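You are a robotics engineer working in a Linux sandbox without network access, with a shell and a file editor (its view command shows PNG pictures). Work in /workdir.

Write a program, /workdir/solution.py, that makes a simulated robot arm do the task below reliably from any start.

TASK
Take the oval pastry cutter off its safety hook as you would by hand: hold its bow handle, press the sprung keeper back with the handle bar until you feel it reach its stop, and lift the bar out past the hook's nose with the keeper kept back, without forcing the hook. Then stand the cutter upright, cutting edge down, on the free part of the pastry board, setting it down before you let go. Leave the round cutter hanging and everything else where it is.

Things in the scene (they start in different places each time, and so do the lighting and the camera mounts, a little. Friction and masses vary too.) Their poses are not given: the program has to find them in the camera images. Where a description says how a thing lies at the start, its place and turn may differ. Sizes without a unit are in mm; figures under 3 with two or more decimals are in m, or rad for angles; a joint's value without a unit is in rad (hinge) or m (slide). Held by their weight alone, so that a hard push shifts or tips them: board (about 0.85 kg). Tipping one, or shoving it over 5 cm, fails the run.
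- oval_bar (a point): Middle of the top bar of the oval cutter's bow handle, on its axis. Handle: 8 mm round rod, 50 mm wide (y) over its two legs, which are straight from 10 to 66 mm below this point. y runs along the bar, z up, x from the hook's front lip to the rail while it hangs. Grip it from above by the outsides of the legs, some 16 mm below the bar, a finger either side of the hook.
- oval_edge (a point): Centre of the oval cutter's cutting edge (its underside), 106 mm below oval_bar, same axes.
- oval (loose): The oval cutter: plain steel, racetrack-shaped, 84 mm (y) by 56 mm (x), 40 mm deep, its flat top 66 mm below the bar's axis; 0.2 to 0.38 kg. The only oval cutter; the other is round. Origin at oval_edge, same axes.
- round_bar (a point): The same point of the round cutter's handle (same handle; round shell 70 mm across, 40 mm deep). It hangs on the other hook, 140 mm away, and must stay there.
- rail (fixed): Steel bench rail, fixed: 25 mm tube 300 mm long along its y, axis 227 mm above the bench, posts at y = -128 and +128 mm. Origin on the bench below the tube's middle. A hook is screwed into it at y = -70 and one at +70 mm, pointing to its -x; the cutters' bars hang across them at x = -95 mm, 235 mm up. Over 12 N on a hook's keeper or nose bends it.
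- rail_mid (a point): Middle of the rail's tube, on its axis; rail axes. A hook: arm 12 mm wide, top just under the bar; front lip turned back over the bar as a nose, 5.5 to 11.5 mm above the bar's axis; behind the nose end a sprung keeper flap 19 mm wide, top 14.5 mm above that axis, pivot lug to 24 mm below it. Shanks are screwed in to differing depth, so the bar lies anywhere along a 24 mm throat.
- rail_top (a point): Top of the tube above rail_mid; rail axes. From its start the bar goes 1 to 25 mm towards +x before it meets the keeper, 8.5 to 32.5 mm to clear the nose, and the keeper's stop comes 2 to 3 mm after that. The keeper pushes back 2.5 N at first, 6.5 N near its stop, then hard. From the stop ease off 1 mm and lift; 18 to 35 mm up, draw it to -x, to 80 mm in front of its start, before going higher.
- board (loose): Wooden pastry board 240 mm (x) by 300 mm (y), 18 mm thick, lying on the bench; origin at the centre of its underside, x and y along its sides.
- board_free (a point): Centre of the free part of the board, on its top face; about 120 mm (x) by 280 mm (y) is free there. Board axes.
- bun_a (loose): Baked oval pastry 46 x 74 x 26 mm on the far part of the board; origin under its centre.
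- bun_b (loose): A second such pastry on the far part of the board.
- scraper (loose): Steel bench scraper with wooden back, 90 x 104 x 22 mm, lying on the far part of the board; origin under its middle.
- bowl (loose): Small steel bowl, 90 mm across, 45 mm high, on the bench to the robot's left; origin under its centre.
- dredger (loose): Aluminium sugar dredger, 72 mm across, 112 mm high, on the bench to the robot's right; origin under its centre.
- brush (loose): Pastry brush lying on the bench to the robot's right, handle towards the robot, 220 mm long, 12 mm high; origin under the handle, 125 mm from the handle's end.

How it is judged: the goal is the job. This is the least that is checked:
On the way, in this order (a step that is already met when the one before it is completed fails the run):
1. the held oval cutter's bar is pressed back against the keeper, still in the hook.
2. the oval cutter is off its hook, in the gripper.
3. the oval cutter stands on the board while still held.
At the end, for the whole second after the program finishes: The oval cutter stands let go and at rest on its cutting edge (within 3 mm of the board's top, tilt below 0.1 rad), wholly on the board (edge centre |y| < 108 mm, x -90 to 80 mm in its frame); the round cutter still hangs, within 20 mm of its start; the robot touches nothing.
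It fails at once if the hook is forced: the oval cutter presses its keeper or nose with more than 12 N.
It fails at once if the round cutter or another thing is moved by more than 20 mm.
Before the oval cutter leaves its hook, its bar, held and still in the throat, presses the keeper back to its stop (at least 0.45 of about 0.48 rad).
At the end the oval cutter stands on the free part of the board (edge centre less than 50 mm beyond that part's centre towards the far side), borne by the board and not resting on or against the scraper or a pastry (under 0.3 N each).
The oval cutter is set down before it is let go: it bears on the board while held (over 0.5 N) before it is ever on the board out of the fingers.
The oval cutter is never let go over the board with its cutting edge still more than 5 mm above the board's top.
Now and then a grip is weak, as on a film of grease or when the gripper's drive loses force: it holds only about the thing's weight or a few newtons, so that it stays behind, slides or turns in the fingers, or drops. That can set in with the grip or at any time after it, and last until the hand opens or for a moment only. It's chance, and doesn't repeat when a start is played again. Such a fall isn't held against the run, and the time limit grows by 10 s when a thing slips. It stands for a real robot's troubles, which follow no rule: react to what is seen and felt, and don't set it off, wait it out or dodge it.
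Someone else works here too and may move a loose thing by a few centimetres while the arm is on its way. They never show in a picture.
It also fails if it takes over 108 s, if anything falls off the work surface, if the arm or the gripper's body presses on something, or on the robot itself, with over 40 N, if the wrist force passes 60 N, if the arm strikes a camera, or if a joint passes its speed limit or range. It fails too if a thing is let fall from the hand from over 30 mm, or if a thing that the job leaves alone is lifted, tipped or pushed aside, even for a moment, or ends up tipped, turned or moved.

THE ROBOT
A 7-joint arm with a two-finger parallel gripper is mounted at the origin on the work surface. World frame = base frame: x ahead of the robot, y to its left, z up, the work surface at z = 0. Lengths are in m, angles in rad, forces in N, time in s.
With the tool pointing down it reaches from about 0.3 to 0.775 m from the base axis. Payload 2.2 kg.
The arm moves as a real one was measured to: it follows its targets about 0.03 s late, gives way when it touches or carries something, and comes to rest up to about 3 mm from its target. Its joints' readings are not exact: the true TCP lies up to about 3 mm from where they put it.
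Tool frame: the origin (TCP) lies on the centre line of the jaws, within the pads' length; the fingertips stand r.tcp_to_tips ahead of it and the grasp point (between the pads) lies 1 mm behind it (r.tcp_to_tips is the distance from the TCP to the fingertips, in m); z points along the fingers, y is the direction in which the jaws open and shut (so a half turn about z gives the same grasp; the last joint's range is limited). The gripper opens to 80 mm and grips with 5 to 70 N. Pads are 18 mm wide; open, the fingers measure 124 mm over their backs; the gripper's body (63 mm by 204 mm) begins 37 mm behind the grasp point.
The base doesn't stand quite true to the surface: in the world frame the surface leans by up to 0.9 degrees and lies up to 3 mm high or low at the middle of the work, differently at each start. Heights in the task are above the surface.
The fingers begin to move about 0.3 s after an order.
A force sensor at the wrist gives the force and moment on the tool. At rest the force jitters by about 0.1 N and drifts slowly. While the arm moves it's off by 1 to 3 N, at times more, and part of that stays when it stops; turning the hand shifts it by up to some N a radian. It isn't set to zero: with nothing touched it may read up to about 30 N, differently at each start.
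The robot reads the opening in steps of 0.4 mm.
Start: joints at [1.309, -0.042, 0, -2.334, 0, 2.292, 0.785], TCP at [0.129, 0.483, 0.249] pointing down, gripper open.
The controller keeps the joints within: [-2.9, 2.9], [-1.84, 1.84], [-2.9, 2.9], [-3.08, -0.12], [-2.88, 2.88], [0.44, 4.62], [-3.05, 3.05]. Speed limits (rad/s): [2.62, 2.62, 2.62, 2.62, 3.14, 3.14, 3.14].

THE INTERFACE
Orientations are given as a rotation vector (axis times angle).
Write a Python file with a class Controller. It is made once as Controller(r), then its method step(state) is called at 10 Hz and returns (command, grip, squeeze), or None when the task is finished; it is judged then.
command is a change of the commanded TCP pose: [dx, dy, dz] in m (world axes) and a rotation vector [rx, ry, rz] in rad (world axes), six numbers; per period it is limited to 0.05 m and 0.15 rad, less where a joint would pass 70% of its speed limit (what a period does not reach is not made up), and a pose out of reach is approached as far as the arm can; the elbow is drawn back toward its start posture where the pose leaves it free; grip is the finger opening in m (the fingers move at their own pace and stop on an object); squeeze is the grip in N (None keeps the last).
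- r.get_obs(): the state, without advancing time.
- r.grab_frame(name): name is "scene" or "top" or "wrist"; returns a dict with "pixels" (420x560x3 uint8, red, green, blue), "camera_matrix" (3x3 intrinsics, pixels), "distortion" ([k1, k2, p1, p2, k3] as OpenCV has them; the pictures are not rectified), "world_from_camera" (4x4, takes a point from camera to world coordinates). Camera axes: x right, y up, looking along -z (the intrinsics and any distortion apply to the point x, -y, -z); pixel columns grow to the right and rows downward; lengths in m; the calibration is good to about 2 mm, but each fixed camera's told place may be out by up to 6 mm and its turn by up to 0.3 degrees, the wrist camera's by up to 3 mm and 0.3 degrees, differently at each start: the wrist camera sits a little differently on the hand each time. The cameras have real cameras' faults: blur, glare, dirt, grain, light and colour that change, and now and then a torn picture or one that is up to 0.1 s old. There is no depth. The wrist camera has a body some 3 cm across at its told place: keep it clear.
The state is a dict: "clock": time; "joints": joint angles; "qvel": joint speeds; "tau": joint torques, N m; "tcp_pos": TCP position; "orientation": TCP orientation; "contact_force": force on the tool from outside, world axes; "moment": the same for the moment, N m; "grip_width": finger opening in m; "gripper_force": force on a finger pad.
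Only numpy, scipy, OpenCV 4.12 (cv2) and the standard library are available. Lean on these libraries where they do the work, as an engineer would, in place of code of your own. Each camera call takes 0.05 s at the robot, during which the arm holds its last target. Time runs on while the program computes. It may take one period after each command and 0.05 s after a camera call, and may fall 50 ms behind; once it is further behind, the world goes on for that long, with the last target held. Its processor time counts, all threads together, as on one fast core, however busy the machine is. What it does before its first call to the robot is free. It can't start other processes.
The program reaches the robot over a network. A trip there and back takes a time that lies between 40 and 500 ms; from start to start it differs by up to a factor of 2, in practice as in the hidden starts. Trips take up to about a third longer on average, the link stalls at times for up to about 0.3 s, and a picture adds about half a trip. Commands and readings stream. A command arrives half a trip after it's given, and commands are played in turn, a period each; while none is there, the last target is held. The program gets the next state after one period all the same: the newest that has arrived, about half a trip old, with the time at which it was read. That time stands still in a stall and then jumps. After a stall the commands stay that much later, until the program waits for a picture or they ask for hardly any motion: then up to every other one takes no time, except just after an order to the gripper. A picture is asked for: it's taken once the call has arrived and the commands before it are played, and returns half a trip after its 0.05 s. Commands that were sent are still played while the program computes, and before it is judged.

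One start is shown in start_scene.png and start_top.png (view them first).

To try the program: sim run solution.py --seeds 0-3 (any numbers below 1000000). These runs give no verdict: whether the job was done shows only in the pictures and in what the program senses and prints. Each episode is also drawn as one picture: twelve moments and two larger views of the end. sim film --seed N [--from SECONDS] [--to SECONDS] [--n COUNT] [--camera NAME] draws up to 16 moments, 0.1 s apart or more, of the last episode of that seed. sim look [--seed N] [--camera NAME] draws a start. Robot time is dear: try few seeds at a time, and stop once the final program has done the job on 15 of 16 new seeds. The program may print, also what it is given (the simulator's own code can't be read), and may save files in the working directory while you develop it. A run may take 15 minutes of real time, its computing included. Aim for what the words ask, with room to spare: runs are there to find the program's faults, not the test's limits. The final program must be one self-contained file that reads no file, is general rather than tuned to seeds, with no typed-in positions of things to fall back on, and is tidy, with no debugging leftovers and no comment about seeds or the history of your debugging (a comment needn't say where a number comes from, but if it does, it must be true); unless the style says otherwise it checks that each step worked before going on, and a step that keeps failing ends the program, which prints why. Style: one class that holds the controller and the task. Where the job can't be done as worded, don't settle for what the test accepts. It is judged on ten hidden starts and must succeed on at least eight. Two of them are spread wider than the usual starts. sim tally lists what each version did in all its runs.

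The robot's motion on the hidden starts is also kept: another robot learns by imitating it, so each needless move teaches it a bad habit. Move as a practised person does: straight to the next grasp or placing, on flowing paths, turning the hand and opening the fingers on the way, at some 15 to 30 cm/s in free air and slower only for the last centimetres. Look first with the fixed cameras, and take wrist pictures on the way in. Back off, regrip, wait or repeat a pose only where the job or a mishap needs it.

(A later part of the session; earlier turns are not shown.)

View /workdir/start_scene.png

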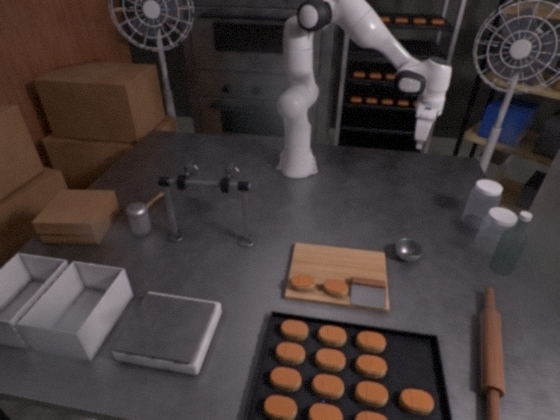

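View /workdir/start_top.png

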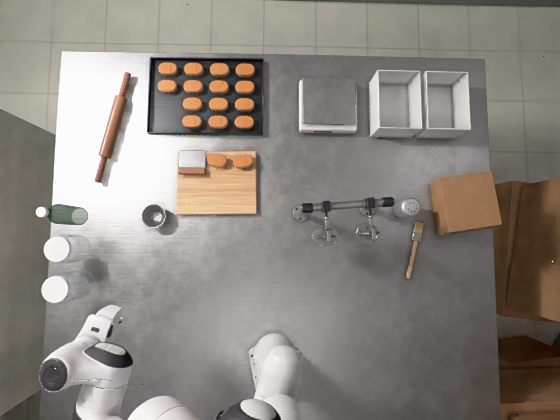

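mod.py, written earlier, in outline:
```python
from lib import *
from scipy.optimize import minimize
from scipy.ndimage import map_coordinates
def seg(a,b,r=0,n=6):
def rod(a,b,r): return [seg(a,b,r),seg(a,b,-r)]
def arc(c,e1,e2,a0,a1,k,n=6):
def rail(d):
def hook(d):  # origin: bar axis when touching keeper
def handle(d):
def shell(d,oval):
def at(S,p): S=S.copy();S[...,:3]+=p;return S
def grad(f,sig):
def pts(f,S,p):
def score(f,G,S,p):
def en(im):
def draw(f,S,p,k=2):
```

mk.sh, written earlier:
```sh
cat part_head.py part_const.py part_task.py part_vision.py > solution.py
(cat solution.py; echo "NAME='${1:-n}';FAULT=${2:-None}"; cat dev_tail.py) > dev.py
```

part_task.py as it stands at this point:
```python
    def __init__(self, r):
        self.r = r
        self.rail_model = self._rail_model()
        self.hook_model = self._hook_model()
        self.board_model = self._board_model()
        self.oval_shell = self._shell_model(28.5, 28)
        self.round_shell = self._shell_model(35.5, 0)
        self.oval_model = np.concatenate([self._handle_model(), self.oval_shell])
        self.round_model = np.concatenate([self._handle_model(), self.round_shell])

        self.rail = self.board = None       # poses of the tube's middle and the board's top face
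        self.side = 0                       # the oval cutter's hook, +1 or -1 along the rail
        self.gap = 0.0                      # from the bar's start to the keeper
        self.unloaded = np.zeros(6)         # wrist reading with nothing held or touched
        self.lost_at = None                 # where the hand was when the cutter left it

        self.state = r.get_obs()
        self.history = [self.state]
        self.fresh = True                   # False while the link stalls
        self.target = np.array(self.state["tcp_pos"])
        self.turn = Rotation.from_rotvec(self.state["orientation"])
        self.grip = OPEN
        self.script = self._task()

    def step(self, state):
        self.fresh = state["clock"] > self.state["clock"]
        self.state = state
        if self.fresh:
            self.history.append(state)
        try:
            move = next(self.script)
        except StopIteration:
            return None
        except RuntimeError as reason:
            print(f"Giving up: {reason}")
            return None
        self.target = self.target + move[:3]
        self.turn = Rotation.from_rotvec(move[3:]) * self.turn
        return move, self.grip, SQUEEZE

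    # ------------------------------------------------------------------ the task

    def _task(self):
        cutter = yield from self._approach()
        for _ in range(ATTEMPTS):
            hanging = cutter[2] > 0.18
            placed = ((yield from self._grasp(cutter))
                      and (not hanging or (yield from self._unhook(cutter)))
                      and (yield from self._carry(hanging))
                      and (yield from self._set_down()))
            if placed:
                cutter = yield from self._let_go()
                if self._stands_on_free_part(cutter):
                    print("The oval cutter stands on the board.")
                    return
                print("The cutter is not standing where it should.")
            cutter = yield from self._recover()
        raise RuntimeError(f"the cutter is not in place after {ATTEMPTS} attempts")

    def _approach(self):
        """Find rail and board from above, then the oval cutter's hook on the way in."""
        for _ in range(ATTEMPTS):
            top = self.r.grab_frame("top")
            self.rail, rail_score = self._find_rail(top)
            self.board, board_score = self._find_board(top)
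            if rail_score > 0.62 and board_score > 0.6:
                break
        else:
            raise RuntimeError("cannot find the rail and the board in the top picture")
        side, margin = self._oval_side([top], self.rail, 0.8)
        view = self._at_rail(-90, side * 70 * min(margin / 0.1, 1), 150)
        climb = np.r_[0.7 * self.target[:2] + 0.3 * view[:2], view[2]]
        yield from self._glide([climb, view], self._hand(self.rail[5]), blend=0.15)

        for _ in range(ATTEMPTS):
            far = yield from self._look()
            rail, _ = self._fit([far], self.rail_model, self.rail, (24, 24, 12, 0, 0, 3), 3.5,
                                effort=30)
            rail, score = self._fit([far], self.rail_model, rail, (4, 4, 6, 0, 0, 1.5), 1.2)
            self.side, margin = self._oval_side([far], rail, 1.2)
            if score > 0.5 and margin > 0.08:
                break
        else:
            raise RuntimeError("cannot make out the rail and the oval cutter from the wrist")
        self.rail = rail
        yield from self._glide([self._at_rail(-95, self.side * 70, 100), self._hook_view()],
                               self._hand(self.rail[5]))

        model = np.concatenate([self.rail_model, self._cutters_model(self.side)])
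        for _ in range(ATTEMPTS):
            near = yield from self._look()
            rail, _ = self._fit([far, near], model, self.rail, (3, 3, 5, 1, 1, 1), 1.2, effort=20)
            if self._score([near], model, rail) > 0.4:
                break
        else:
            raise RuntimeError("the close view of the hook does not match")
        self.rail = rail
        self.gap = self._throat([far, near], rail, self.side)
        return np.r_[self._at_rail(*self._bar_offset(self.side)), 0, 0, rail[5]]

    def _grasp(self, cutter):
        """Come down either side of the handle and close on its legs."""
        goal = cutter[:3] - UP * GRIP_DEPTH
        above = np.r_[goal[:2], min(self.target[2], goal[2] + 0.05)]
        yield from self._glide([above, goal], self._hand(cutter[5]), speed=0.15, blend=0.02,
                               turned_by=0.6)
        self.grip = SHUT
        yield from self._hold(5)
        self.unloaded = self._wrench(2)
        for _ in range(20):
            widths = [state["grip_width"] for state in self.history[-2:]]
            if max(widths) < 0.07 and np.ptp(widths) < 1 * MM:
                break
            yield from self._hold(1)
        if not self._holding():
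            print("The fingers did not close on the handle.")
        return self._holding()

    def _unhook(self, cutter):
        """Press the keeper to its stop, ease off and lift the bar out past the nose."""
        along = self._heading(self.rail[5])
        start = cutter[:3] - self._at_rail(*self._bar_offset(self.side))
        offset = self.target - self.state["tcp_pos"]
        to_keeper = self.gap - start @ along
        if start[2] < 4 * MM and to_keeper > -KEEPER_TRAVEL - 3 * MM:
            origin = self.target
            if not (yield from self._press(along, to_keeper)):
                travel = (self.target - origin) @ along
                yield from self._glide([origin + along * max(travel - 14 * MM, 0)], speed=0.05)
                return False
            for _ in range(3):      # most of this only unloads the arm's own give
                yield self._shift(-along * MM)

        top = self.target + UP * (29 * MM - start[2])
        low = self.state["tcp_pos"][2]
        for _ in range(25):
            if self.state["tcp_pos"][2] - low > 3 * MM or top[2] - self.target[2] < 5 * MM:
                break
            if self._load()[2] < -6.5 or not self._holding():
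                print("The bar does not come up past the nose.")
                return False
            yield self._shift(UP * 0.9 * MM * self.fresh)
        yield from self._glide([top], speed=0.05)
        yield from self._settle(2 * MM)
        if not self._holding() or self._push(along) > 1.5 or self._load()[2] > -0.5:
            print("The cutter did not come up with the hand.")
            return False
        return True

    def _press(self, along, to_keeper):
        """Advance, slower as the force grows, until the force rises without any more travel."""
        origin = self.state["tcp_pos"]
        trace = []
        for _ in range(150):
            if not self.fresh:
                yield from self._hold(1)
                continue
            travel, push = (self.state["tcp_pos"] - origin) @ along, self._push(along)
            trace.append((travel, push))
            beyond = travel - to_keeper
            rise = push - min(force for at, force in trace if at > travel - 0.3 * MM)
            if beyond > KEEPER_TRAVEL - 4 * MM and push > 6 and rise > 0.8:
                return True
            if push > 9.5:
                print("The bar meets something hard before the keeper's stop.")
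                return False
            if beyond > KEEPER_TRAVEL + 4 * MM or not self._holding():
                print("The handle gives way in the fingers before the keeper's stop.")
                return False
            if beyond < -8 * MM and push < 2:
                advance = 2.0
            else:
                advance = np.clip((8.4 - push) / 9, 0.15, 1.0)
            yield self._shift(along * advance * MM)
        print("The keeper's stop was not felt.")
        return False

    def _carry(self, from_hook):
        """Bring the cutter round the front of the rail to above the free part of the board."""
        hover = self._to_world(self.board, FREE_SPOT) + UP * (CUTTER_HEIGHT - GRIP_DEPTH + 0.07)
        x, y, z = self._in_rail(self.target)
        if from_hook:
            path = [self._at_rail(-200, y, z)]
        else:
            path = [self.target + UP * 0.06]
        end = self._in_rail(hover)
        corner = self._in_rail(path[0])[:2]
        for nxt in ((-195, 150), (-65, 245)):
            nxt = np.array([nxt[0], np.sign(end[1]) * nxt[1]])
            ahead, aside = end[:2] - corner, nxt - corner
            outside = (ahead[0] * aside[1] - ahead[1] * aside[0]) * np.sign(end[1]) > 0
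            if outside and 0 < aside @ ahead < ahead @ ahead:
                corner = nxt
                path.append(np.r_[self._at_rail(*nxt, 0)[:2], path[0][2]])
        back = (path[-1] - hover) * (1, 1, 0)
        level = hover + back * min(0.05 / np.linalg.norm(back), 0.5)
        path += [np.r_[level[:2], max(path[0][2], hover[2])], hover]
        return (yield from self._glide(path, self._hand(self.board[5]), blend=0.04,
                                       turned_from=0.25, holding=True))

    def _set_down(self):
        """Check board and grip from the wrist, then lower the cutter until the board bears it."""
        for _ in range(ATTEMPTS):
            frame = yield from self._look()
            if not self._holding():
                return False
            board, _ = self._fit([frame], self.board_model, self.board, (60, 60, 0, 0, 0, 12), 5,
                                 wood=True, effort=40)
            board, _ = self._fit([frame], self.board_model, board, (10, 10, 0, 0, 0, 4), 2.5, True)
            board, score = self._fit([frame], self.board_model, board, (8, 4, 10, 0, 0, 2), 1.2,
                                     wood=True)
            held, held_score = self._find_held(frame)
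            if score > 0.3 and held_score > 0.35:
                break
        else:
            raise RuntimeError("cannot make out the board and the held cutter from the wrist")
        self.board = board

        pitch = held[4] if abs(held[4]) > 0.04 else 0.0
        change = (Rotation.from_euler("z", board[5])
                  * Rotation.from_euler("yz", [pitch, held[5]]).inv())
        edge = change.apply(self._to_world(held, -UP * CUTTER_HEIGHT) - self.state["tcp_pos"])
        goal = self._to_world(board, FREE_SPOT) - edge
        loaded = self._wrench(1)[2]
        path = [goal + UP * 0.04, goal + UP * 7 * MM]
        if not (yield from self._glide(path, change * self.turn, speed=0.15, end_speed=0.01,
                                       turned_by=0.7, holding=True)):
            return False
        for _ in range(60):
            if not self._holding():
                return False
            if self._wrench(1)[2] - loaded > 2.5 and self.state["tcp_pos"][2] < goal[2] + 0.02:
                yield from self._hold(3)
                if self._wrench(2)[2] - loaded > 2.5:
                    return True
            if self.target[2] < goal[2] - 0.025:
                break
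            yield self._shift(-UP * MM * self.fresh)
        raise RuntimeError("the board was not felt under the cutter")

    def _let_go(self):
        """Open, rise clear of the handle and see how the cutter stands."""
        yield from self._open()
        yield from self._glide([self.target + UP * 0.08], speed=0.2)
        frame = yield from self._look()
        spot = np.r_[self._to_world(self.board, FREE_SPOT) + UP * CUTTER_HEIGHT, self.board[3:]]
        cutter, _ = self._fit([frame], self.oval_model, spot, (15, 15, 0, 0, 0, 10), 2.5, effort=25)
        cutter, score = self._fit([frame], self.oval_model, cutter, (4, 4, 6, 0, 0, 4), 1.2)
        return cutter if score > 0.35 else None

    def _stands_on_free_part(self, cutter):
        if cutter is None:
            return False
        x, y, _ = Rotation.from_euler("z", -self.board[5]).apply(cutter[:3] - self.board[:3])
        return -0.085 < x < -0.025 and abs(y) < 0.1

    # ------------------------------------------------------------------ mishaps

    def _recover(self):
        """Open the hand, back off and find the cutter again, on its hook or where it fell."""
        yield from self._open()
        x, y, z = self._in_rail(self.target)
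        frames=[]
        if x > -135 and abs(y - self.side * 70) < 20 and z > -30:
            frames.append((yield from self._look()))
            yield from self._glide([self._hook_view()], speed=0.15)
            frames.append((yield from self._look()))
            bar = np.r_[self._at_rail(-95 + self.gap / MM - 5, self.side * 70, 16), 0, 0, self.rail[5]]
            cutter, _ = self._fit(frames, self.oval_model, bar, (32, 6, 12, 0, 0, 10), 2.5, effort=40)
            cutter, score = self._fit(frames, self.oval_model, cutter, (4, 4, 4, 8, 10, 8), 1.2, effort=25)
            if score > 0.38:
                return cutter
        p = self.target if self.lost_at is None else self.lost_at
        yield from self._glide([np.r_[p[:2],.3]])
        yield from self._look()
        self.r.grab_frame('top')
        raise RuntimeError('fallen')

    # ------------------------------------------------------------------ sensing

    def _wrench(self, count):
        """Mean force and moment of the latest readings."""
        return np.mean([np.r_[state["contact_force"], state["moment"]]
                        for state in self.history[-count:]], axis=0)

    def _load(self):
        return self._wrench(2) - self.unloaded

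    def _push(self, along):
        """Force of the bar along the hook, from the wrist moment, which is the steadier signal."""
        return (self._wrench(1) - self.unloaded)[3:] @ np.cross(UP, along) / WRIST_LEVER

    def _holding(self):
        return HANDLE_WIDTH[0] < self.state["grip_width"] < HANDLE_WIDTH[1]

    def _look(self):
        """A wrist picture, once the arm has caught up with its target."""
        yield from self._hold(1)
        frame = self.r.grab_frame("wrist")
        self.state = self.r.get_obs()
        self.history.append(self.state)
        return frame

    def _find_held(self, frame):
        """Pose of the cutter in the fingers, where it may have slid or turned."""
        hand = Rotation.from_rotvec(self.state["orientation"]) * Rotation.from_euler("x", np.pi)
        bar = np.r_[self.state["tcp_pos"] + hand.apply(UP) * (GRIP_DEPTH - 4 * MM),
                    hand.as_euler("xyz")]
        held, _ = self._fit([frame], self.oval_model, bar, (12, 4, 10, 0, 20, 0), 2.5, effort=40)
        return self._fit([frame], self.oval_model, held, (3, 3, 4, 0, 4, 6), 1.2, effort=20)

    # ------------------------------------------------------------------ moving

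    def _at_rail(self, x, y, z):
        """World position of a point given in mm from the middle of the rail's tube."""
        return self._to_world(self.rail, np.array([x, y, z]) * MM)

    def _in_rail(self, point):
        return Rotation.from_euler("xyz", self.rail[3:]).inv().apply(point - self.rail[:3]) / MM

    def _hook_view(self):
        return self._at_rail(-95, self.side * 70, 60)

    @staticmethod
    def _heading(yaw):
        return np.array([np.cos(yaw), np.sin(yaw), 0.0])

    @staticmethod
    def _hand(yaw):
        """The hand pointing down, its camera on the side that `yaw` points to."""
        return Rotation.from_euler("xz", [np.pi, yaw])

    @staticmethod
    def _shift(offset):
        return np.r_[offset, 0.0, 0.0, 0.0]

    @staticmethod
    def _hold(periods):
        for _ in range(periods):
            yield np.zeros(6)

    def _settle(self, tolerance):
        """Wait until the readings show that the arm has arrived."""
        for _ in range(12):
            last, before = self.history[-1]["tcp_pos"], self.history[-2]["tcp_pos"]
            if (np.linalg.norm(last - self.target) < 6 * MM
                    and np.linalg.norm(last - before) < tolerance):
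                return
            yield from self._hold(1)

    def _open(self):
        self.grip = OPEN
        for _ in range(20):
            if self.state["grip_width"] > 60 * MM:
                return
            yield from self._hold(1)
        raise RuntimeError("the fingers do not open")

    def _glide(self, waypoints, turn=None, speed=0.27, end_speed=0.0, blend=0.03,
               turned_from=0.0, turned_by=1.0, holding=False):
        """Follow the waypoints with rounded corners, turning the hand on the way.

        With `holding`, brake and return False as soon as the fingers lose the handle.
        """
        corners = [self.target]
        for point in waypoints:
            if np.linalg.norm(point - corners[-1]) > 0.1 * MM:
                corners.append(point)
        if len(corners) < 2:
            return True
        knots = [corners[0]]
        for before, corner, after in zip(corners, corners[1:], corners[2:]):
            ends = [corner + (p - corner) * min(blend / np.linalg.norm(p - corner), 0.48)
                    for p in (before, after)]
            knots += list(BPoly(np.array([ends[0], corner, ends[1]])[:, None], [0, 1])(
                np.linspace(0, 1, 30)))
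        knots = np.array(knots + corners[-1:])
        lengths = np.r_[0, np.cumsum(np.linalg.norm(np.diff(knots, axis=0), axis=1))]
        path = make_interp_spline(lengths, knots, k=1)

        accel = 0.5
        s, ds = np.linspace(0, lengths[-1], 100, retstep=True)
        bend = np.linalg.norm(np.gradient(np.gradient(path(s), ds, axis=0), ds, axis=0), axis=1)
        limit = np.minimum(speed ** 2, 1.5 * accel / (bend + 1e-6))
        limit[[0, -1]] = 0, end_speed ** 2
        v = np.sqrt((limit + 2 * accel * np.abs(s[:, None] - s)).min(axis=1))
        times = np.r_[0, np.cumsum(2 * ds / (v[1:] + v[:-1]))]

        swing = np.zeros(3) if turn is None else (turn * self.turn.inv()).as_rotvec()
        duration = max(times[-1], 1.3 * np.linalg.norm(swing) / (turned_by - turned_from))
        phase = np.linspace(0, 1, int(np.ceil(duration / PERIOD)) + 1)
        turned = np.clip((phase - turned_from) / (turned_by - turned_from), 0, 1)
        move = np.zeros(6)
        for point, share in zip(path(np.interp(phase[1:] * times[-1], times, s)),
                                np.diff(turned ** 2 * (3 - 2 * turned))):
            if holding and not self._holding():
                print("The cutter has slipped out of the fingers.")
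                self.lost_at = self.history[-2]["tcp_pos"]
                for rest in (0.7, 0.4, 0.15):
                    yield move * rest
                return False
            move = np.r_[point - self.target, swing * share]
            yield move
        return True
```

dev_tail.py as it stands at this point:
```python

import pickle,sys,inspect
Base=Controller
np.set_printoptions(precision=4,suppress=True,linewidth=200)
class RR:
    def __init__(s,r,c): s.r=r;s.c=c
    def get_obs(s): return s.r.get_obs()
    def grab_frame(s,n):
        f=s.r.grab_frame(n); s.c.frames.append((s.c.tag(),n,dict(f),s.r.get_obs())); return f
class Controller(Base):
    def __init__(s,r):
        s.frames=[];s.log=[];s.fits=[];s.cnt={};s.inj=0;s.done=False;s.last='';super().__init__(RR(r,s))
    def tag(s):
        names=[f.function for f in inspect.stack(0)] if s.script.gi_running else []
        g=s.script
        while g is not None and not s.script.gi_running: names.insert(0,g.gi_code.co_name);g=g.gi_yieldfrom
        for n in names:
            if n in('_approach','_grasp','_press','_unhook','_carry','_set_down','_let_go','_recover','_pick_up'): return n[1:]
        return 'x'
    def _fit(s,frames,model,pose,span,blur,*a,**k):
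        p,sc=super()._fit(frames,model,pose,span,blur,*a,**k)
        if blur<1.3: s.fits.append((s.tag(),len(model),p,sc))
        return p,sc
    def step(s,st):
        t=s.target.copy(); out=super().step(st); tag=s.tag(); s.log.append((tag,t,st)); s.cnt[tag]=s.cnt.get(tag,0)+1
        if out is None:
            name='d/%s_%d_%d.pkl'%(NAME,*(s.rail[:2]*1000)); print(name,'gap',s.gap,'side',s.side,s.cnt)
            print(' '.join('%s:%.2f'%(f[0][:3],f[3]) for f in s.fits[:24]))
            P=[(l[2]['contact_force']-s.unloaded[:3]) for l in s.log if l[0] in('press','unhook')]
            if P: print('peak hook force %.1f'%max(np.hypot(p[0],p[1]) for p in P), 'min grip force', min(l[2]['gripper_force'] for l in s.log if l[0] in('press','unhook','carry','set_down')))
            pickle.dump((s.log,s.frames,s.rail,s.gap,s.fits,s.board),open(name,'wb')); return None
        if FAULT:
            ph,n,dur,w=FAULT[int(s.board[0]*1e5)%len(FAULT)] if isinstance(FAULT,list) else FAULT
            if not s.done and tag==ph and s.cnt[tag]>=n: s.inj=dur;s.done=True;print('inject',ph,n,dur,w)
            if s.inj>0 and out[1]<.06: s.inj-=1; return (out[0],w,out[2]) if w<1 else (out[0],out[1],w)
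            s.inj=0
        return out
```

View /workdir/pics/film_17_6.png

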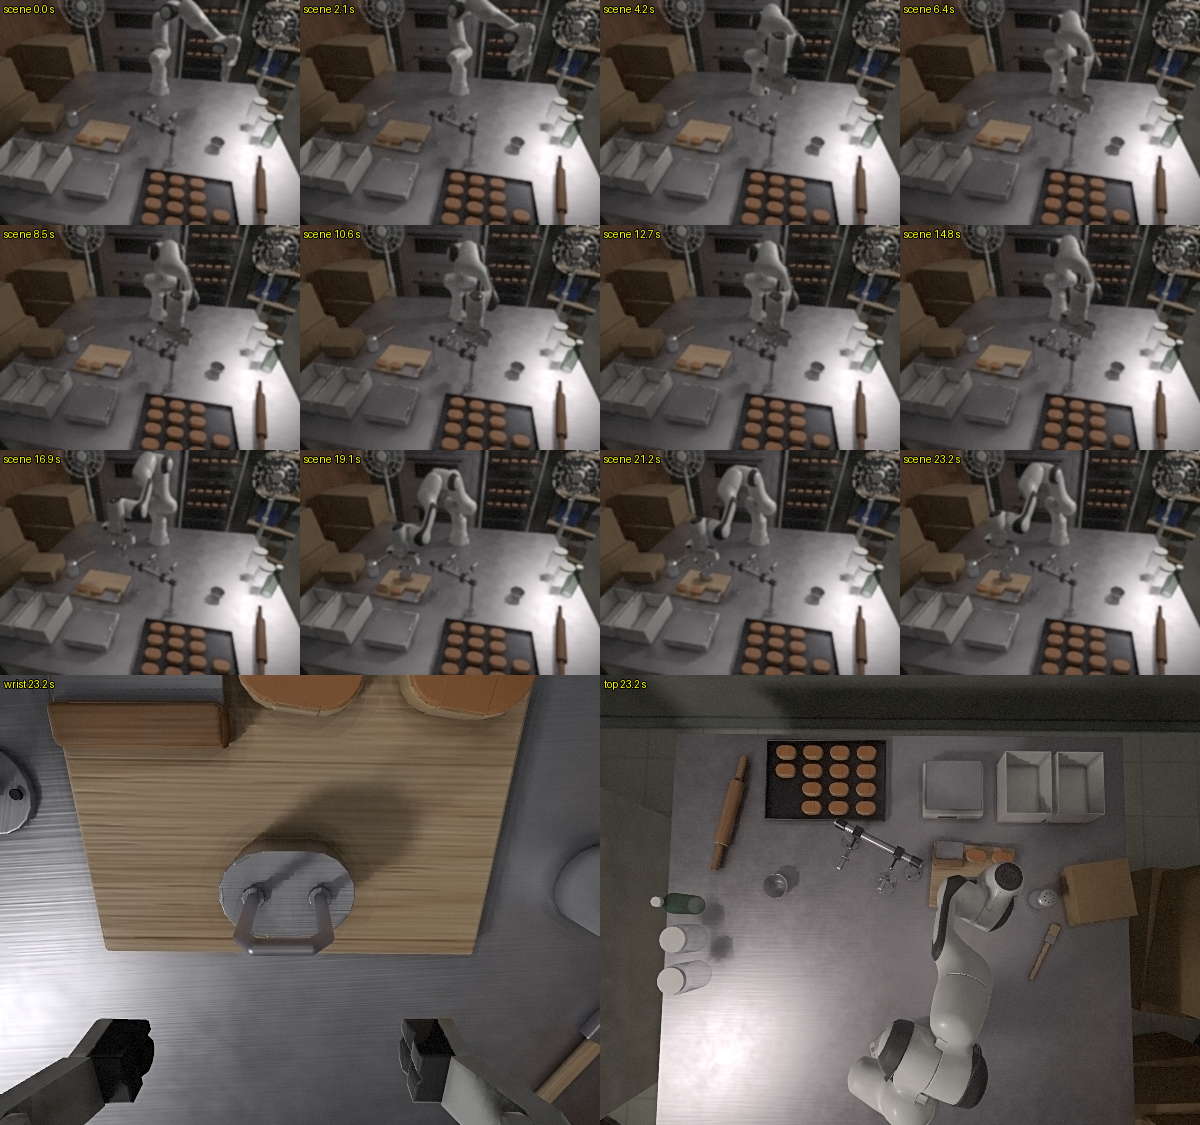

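```bash
cd /workdir; python3 - <<'E'
s=open('part_task.py').read()
a=s.index("        trace = []\n"); b=s.index('        print("The keeper\'s stop was not felt.")')
s=s[:a]+'''        trace, met = [], 0.0
        for _ in range(150):
            if not self.fresh:
                yield from self._hold(1)
                continue
            travel, push = (self.state["tcp_pos"] - origin) @ along, self._push(along)
            trace.append((travel, push))
            if push < 2.8:
                met = travel
            beyond = travel - to_keeper
            spring = min(force for at, force in trace if at > travel - 0.3 * MM)
            if max(beyond, travel - met) > 7 * MM and spring > 5.3 and push > spring + 0.8:
                return True
            if push > 10.2:
                print("The bar meets something hard before the keeper's stop.")
                return False
            if beyond > KEEPER_TRAVEL + 4 * MM or not self._holding():
                print("The handle gives way in the fingers before the keeper's stop.")
                return False
            # Commands still under way when the stop is met must not add much force.
            if beyond < -8 * MM and push < 2:
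                advance = 2.0
            else:
                to_stop = (met + KEEPER_TRAVEL - travel) / MM
                advance = np.clip(max((8.2 - push) / 9, min((to_stop - 1) / 8, 0.6)), 0.15, 1.0)
            yield self._shift(along * advance * MM)
'''+s[b:]
open('part_task.py','w').write(s)
s=open('dev_tail.py').read()
s=s.replace("FAULT[int(s.board[0]*1e5)%len(FAULT)]","FAULT[s.k%len(FAULT)]").replace("s.last=''","s.last='';s.k=slot()")
s=s.replace("class RR","""def slot():
    import os
    for k in range(999):
        try: os.mkdir('d/slot_%s_%d'%(NAME,k));return k
        except FileExistsError: pass
class RR""")
open('dev_tail.py','w').write(s)
E
sh mk.sh drop "[('carry',6,4,.051),('carry',11,4,.051),('carry',17,4,.051),('carry',23,4,.051)]"; sim run dev.py --seeds 7-10
```

```text
seed 7: ran (23.19 s, 0.52 s of it while the program computed)
  peaks (forces smoothed over 0.04 s; joint_speed as a share of its limit): {'wrist_N': 10.43, 'joint_speed': 0.3}
  printed:
    inject carry 11 4 0.051
    The cutter has slipped out of the fingers.
    Giving up: fallen
    d/drop_483_-163.pkl gap 0.0115 side -1 {'approach': 46, 'grasp': 18, 'press': 61, 'unhook': 25, 'carry': 24, 'recover': 20, 'x': 1}
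    app:1.03 app:0.44 app:0.41 app:0.44 app:0.97 app:0.85 app:0.79
    peak hook force 9.8 min grip force 0.0
seed 8: ran (21.1 s, 0.6 s of it while the program computed)
  peaks (forces smoothed over 0.04 s; joint_speed as a share of its limit): {'wrist_N': 8.54, 'joint_speed': 0.32}
  printed:
    inject carry 23 4 0.051
    Giving up: fallen
    d/drop_584_241.pkl gap 0.0105 side -1 {'approach': 37, 'grasp': 17, 'press': 51, 'unhook': 21, 'carry': 27, 'set_down': 2, 'recover': 18, 'x': 1}
    app:1.06 app:0.46 app:0.49 app:0.32 app:0.96 app:0.94 app:0.72 set:1.19 set:0.23
    peak hook force 8.7 min grip force 0.0
seed 9: ran (22.64 s, 0.47 s of it while the program computed)
  peaks (forces smoothed over 0.04 s; joint_speed as a share of its limit): {'wrist_N': 8.17, 'joint_speed': 0.37}
  printed:
    inject carry 17 4 0.051
    The cutter has slipped out of the fingers.
    Giving up: fallen
    d/drop_680_-230.pkl gap 0.01225 side 1 {'approach': 56, 'grasp': 18, 'press': 45, 'unhook': 20, 'carry': 30, 'recover': 20, 'x': 1}
    app:0.98 app:0.41 app:0.44 app:0.44 app:0.87 app:0.96 app:0.66
    peak hook force 8.1 min grip force 0.0
seed 10: ran (19.84 s, 0.59 s of it while the program computed)
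  peaks (forces smoothed over 0.04 s; joint_speed as a share of its limit): {'wrist_N': 7.92, 'joint_speed': 0.33}
  printed:
    inject carry 6 4 0.051
    The cutter has slipped out of the fingers.
    Giving up: fallen
    d/drop_675_195.pkl gap 0.01875 side 1 {'approach': 37, 'grasp': 19, 'press': 46, 'unhook': 21, 'carry': 18, 'recover': 20, 'x': 1}
    app:0.94 app:0.43 app:0.45 app:0.45 app:1.02 app:0.86 app:0.66
    peak hook force 8.0 min grip force 0.0
seed 7 drawn, picture: /workdir/pics/film_21_7.png
seed 8 drawn, picture: /workdir/pics/film_21_8.png
seed 9 drawn, picture: /workdir/pics/film_21_9.png
seed 10 drawn, picture: /workdir/pics/film_21_10.png
4 run
```

```bash
cd /workdir; cat > v2.py <<'E'
import pickle,sys
from mod import *
L=[];M=[]
for f in sys.argv[1:]:
    log,fr,*_=pickle.load(open(f,'rb'))
    L.append(en([x[2]['pixels'] for x in fr if x[1]=='wrist'][-1])); M.append([x[2]['pixels'] for x in fr if x[1]=='top'][-1][...,::-1])
cv2.imwrite('pics/T.png',np.vstack([np.hstack(L),np.hstack(M)]))
E
python3 v2.py d/drop*.pkl
```

View /workdir/pics/T.png

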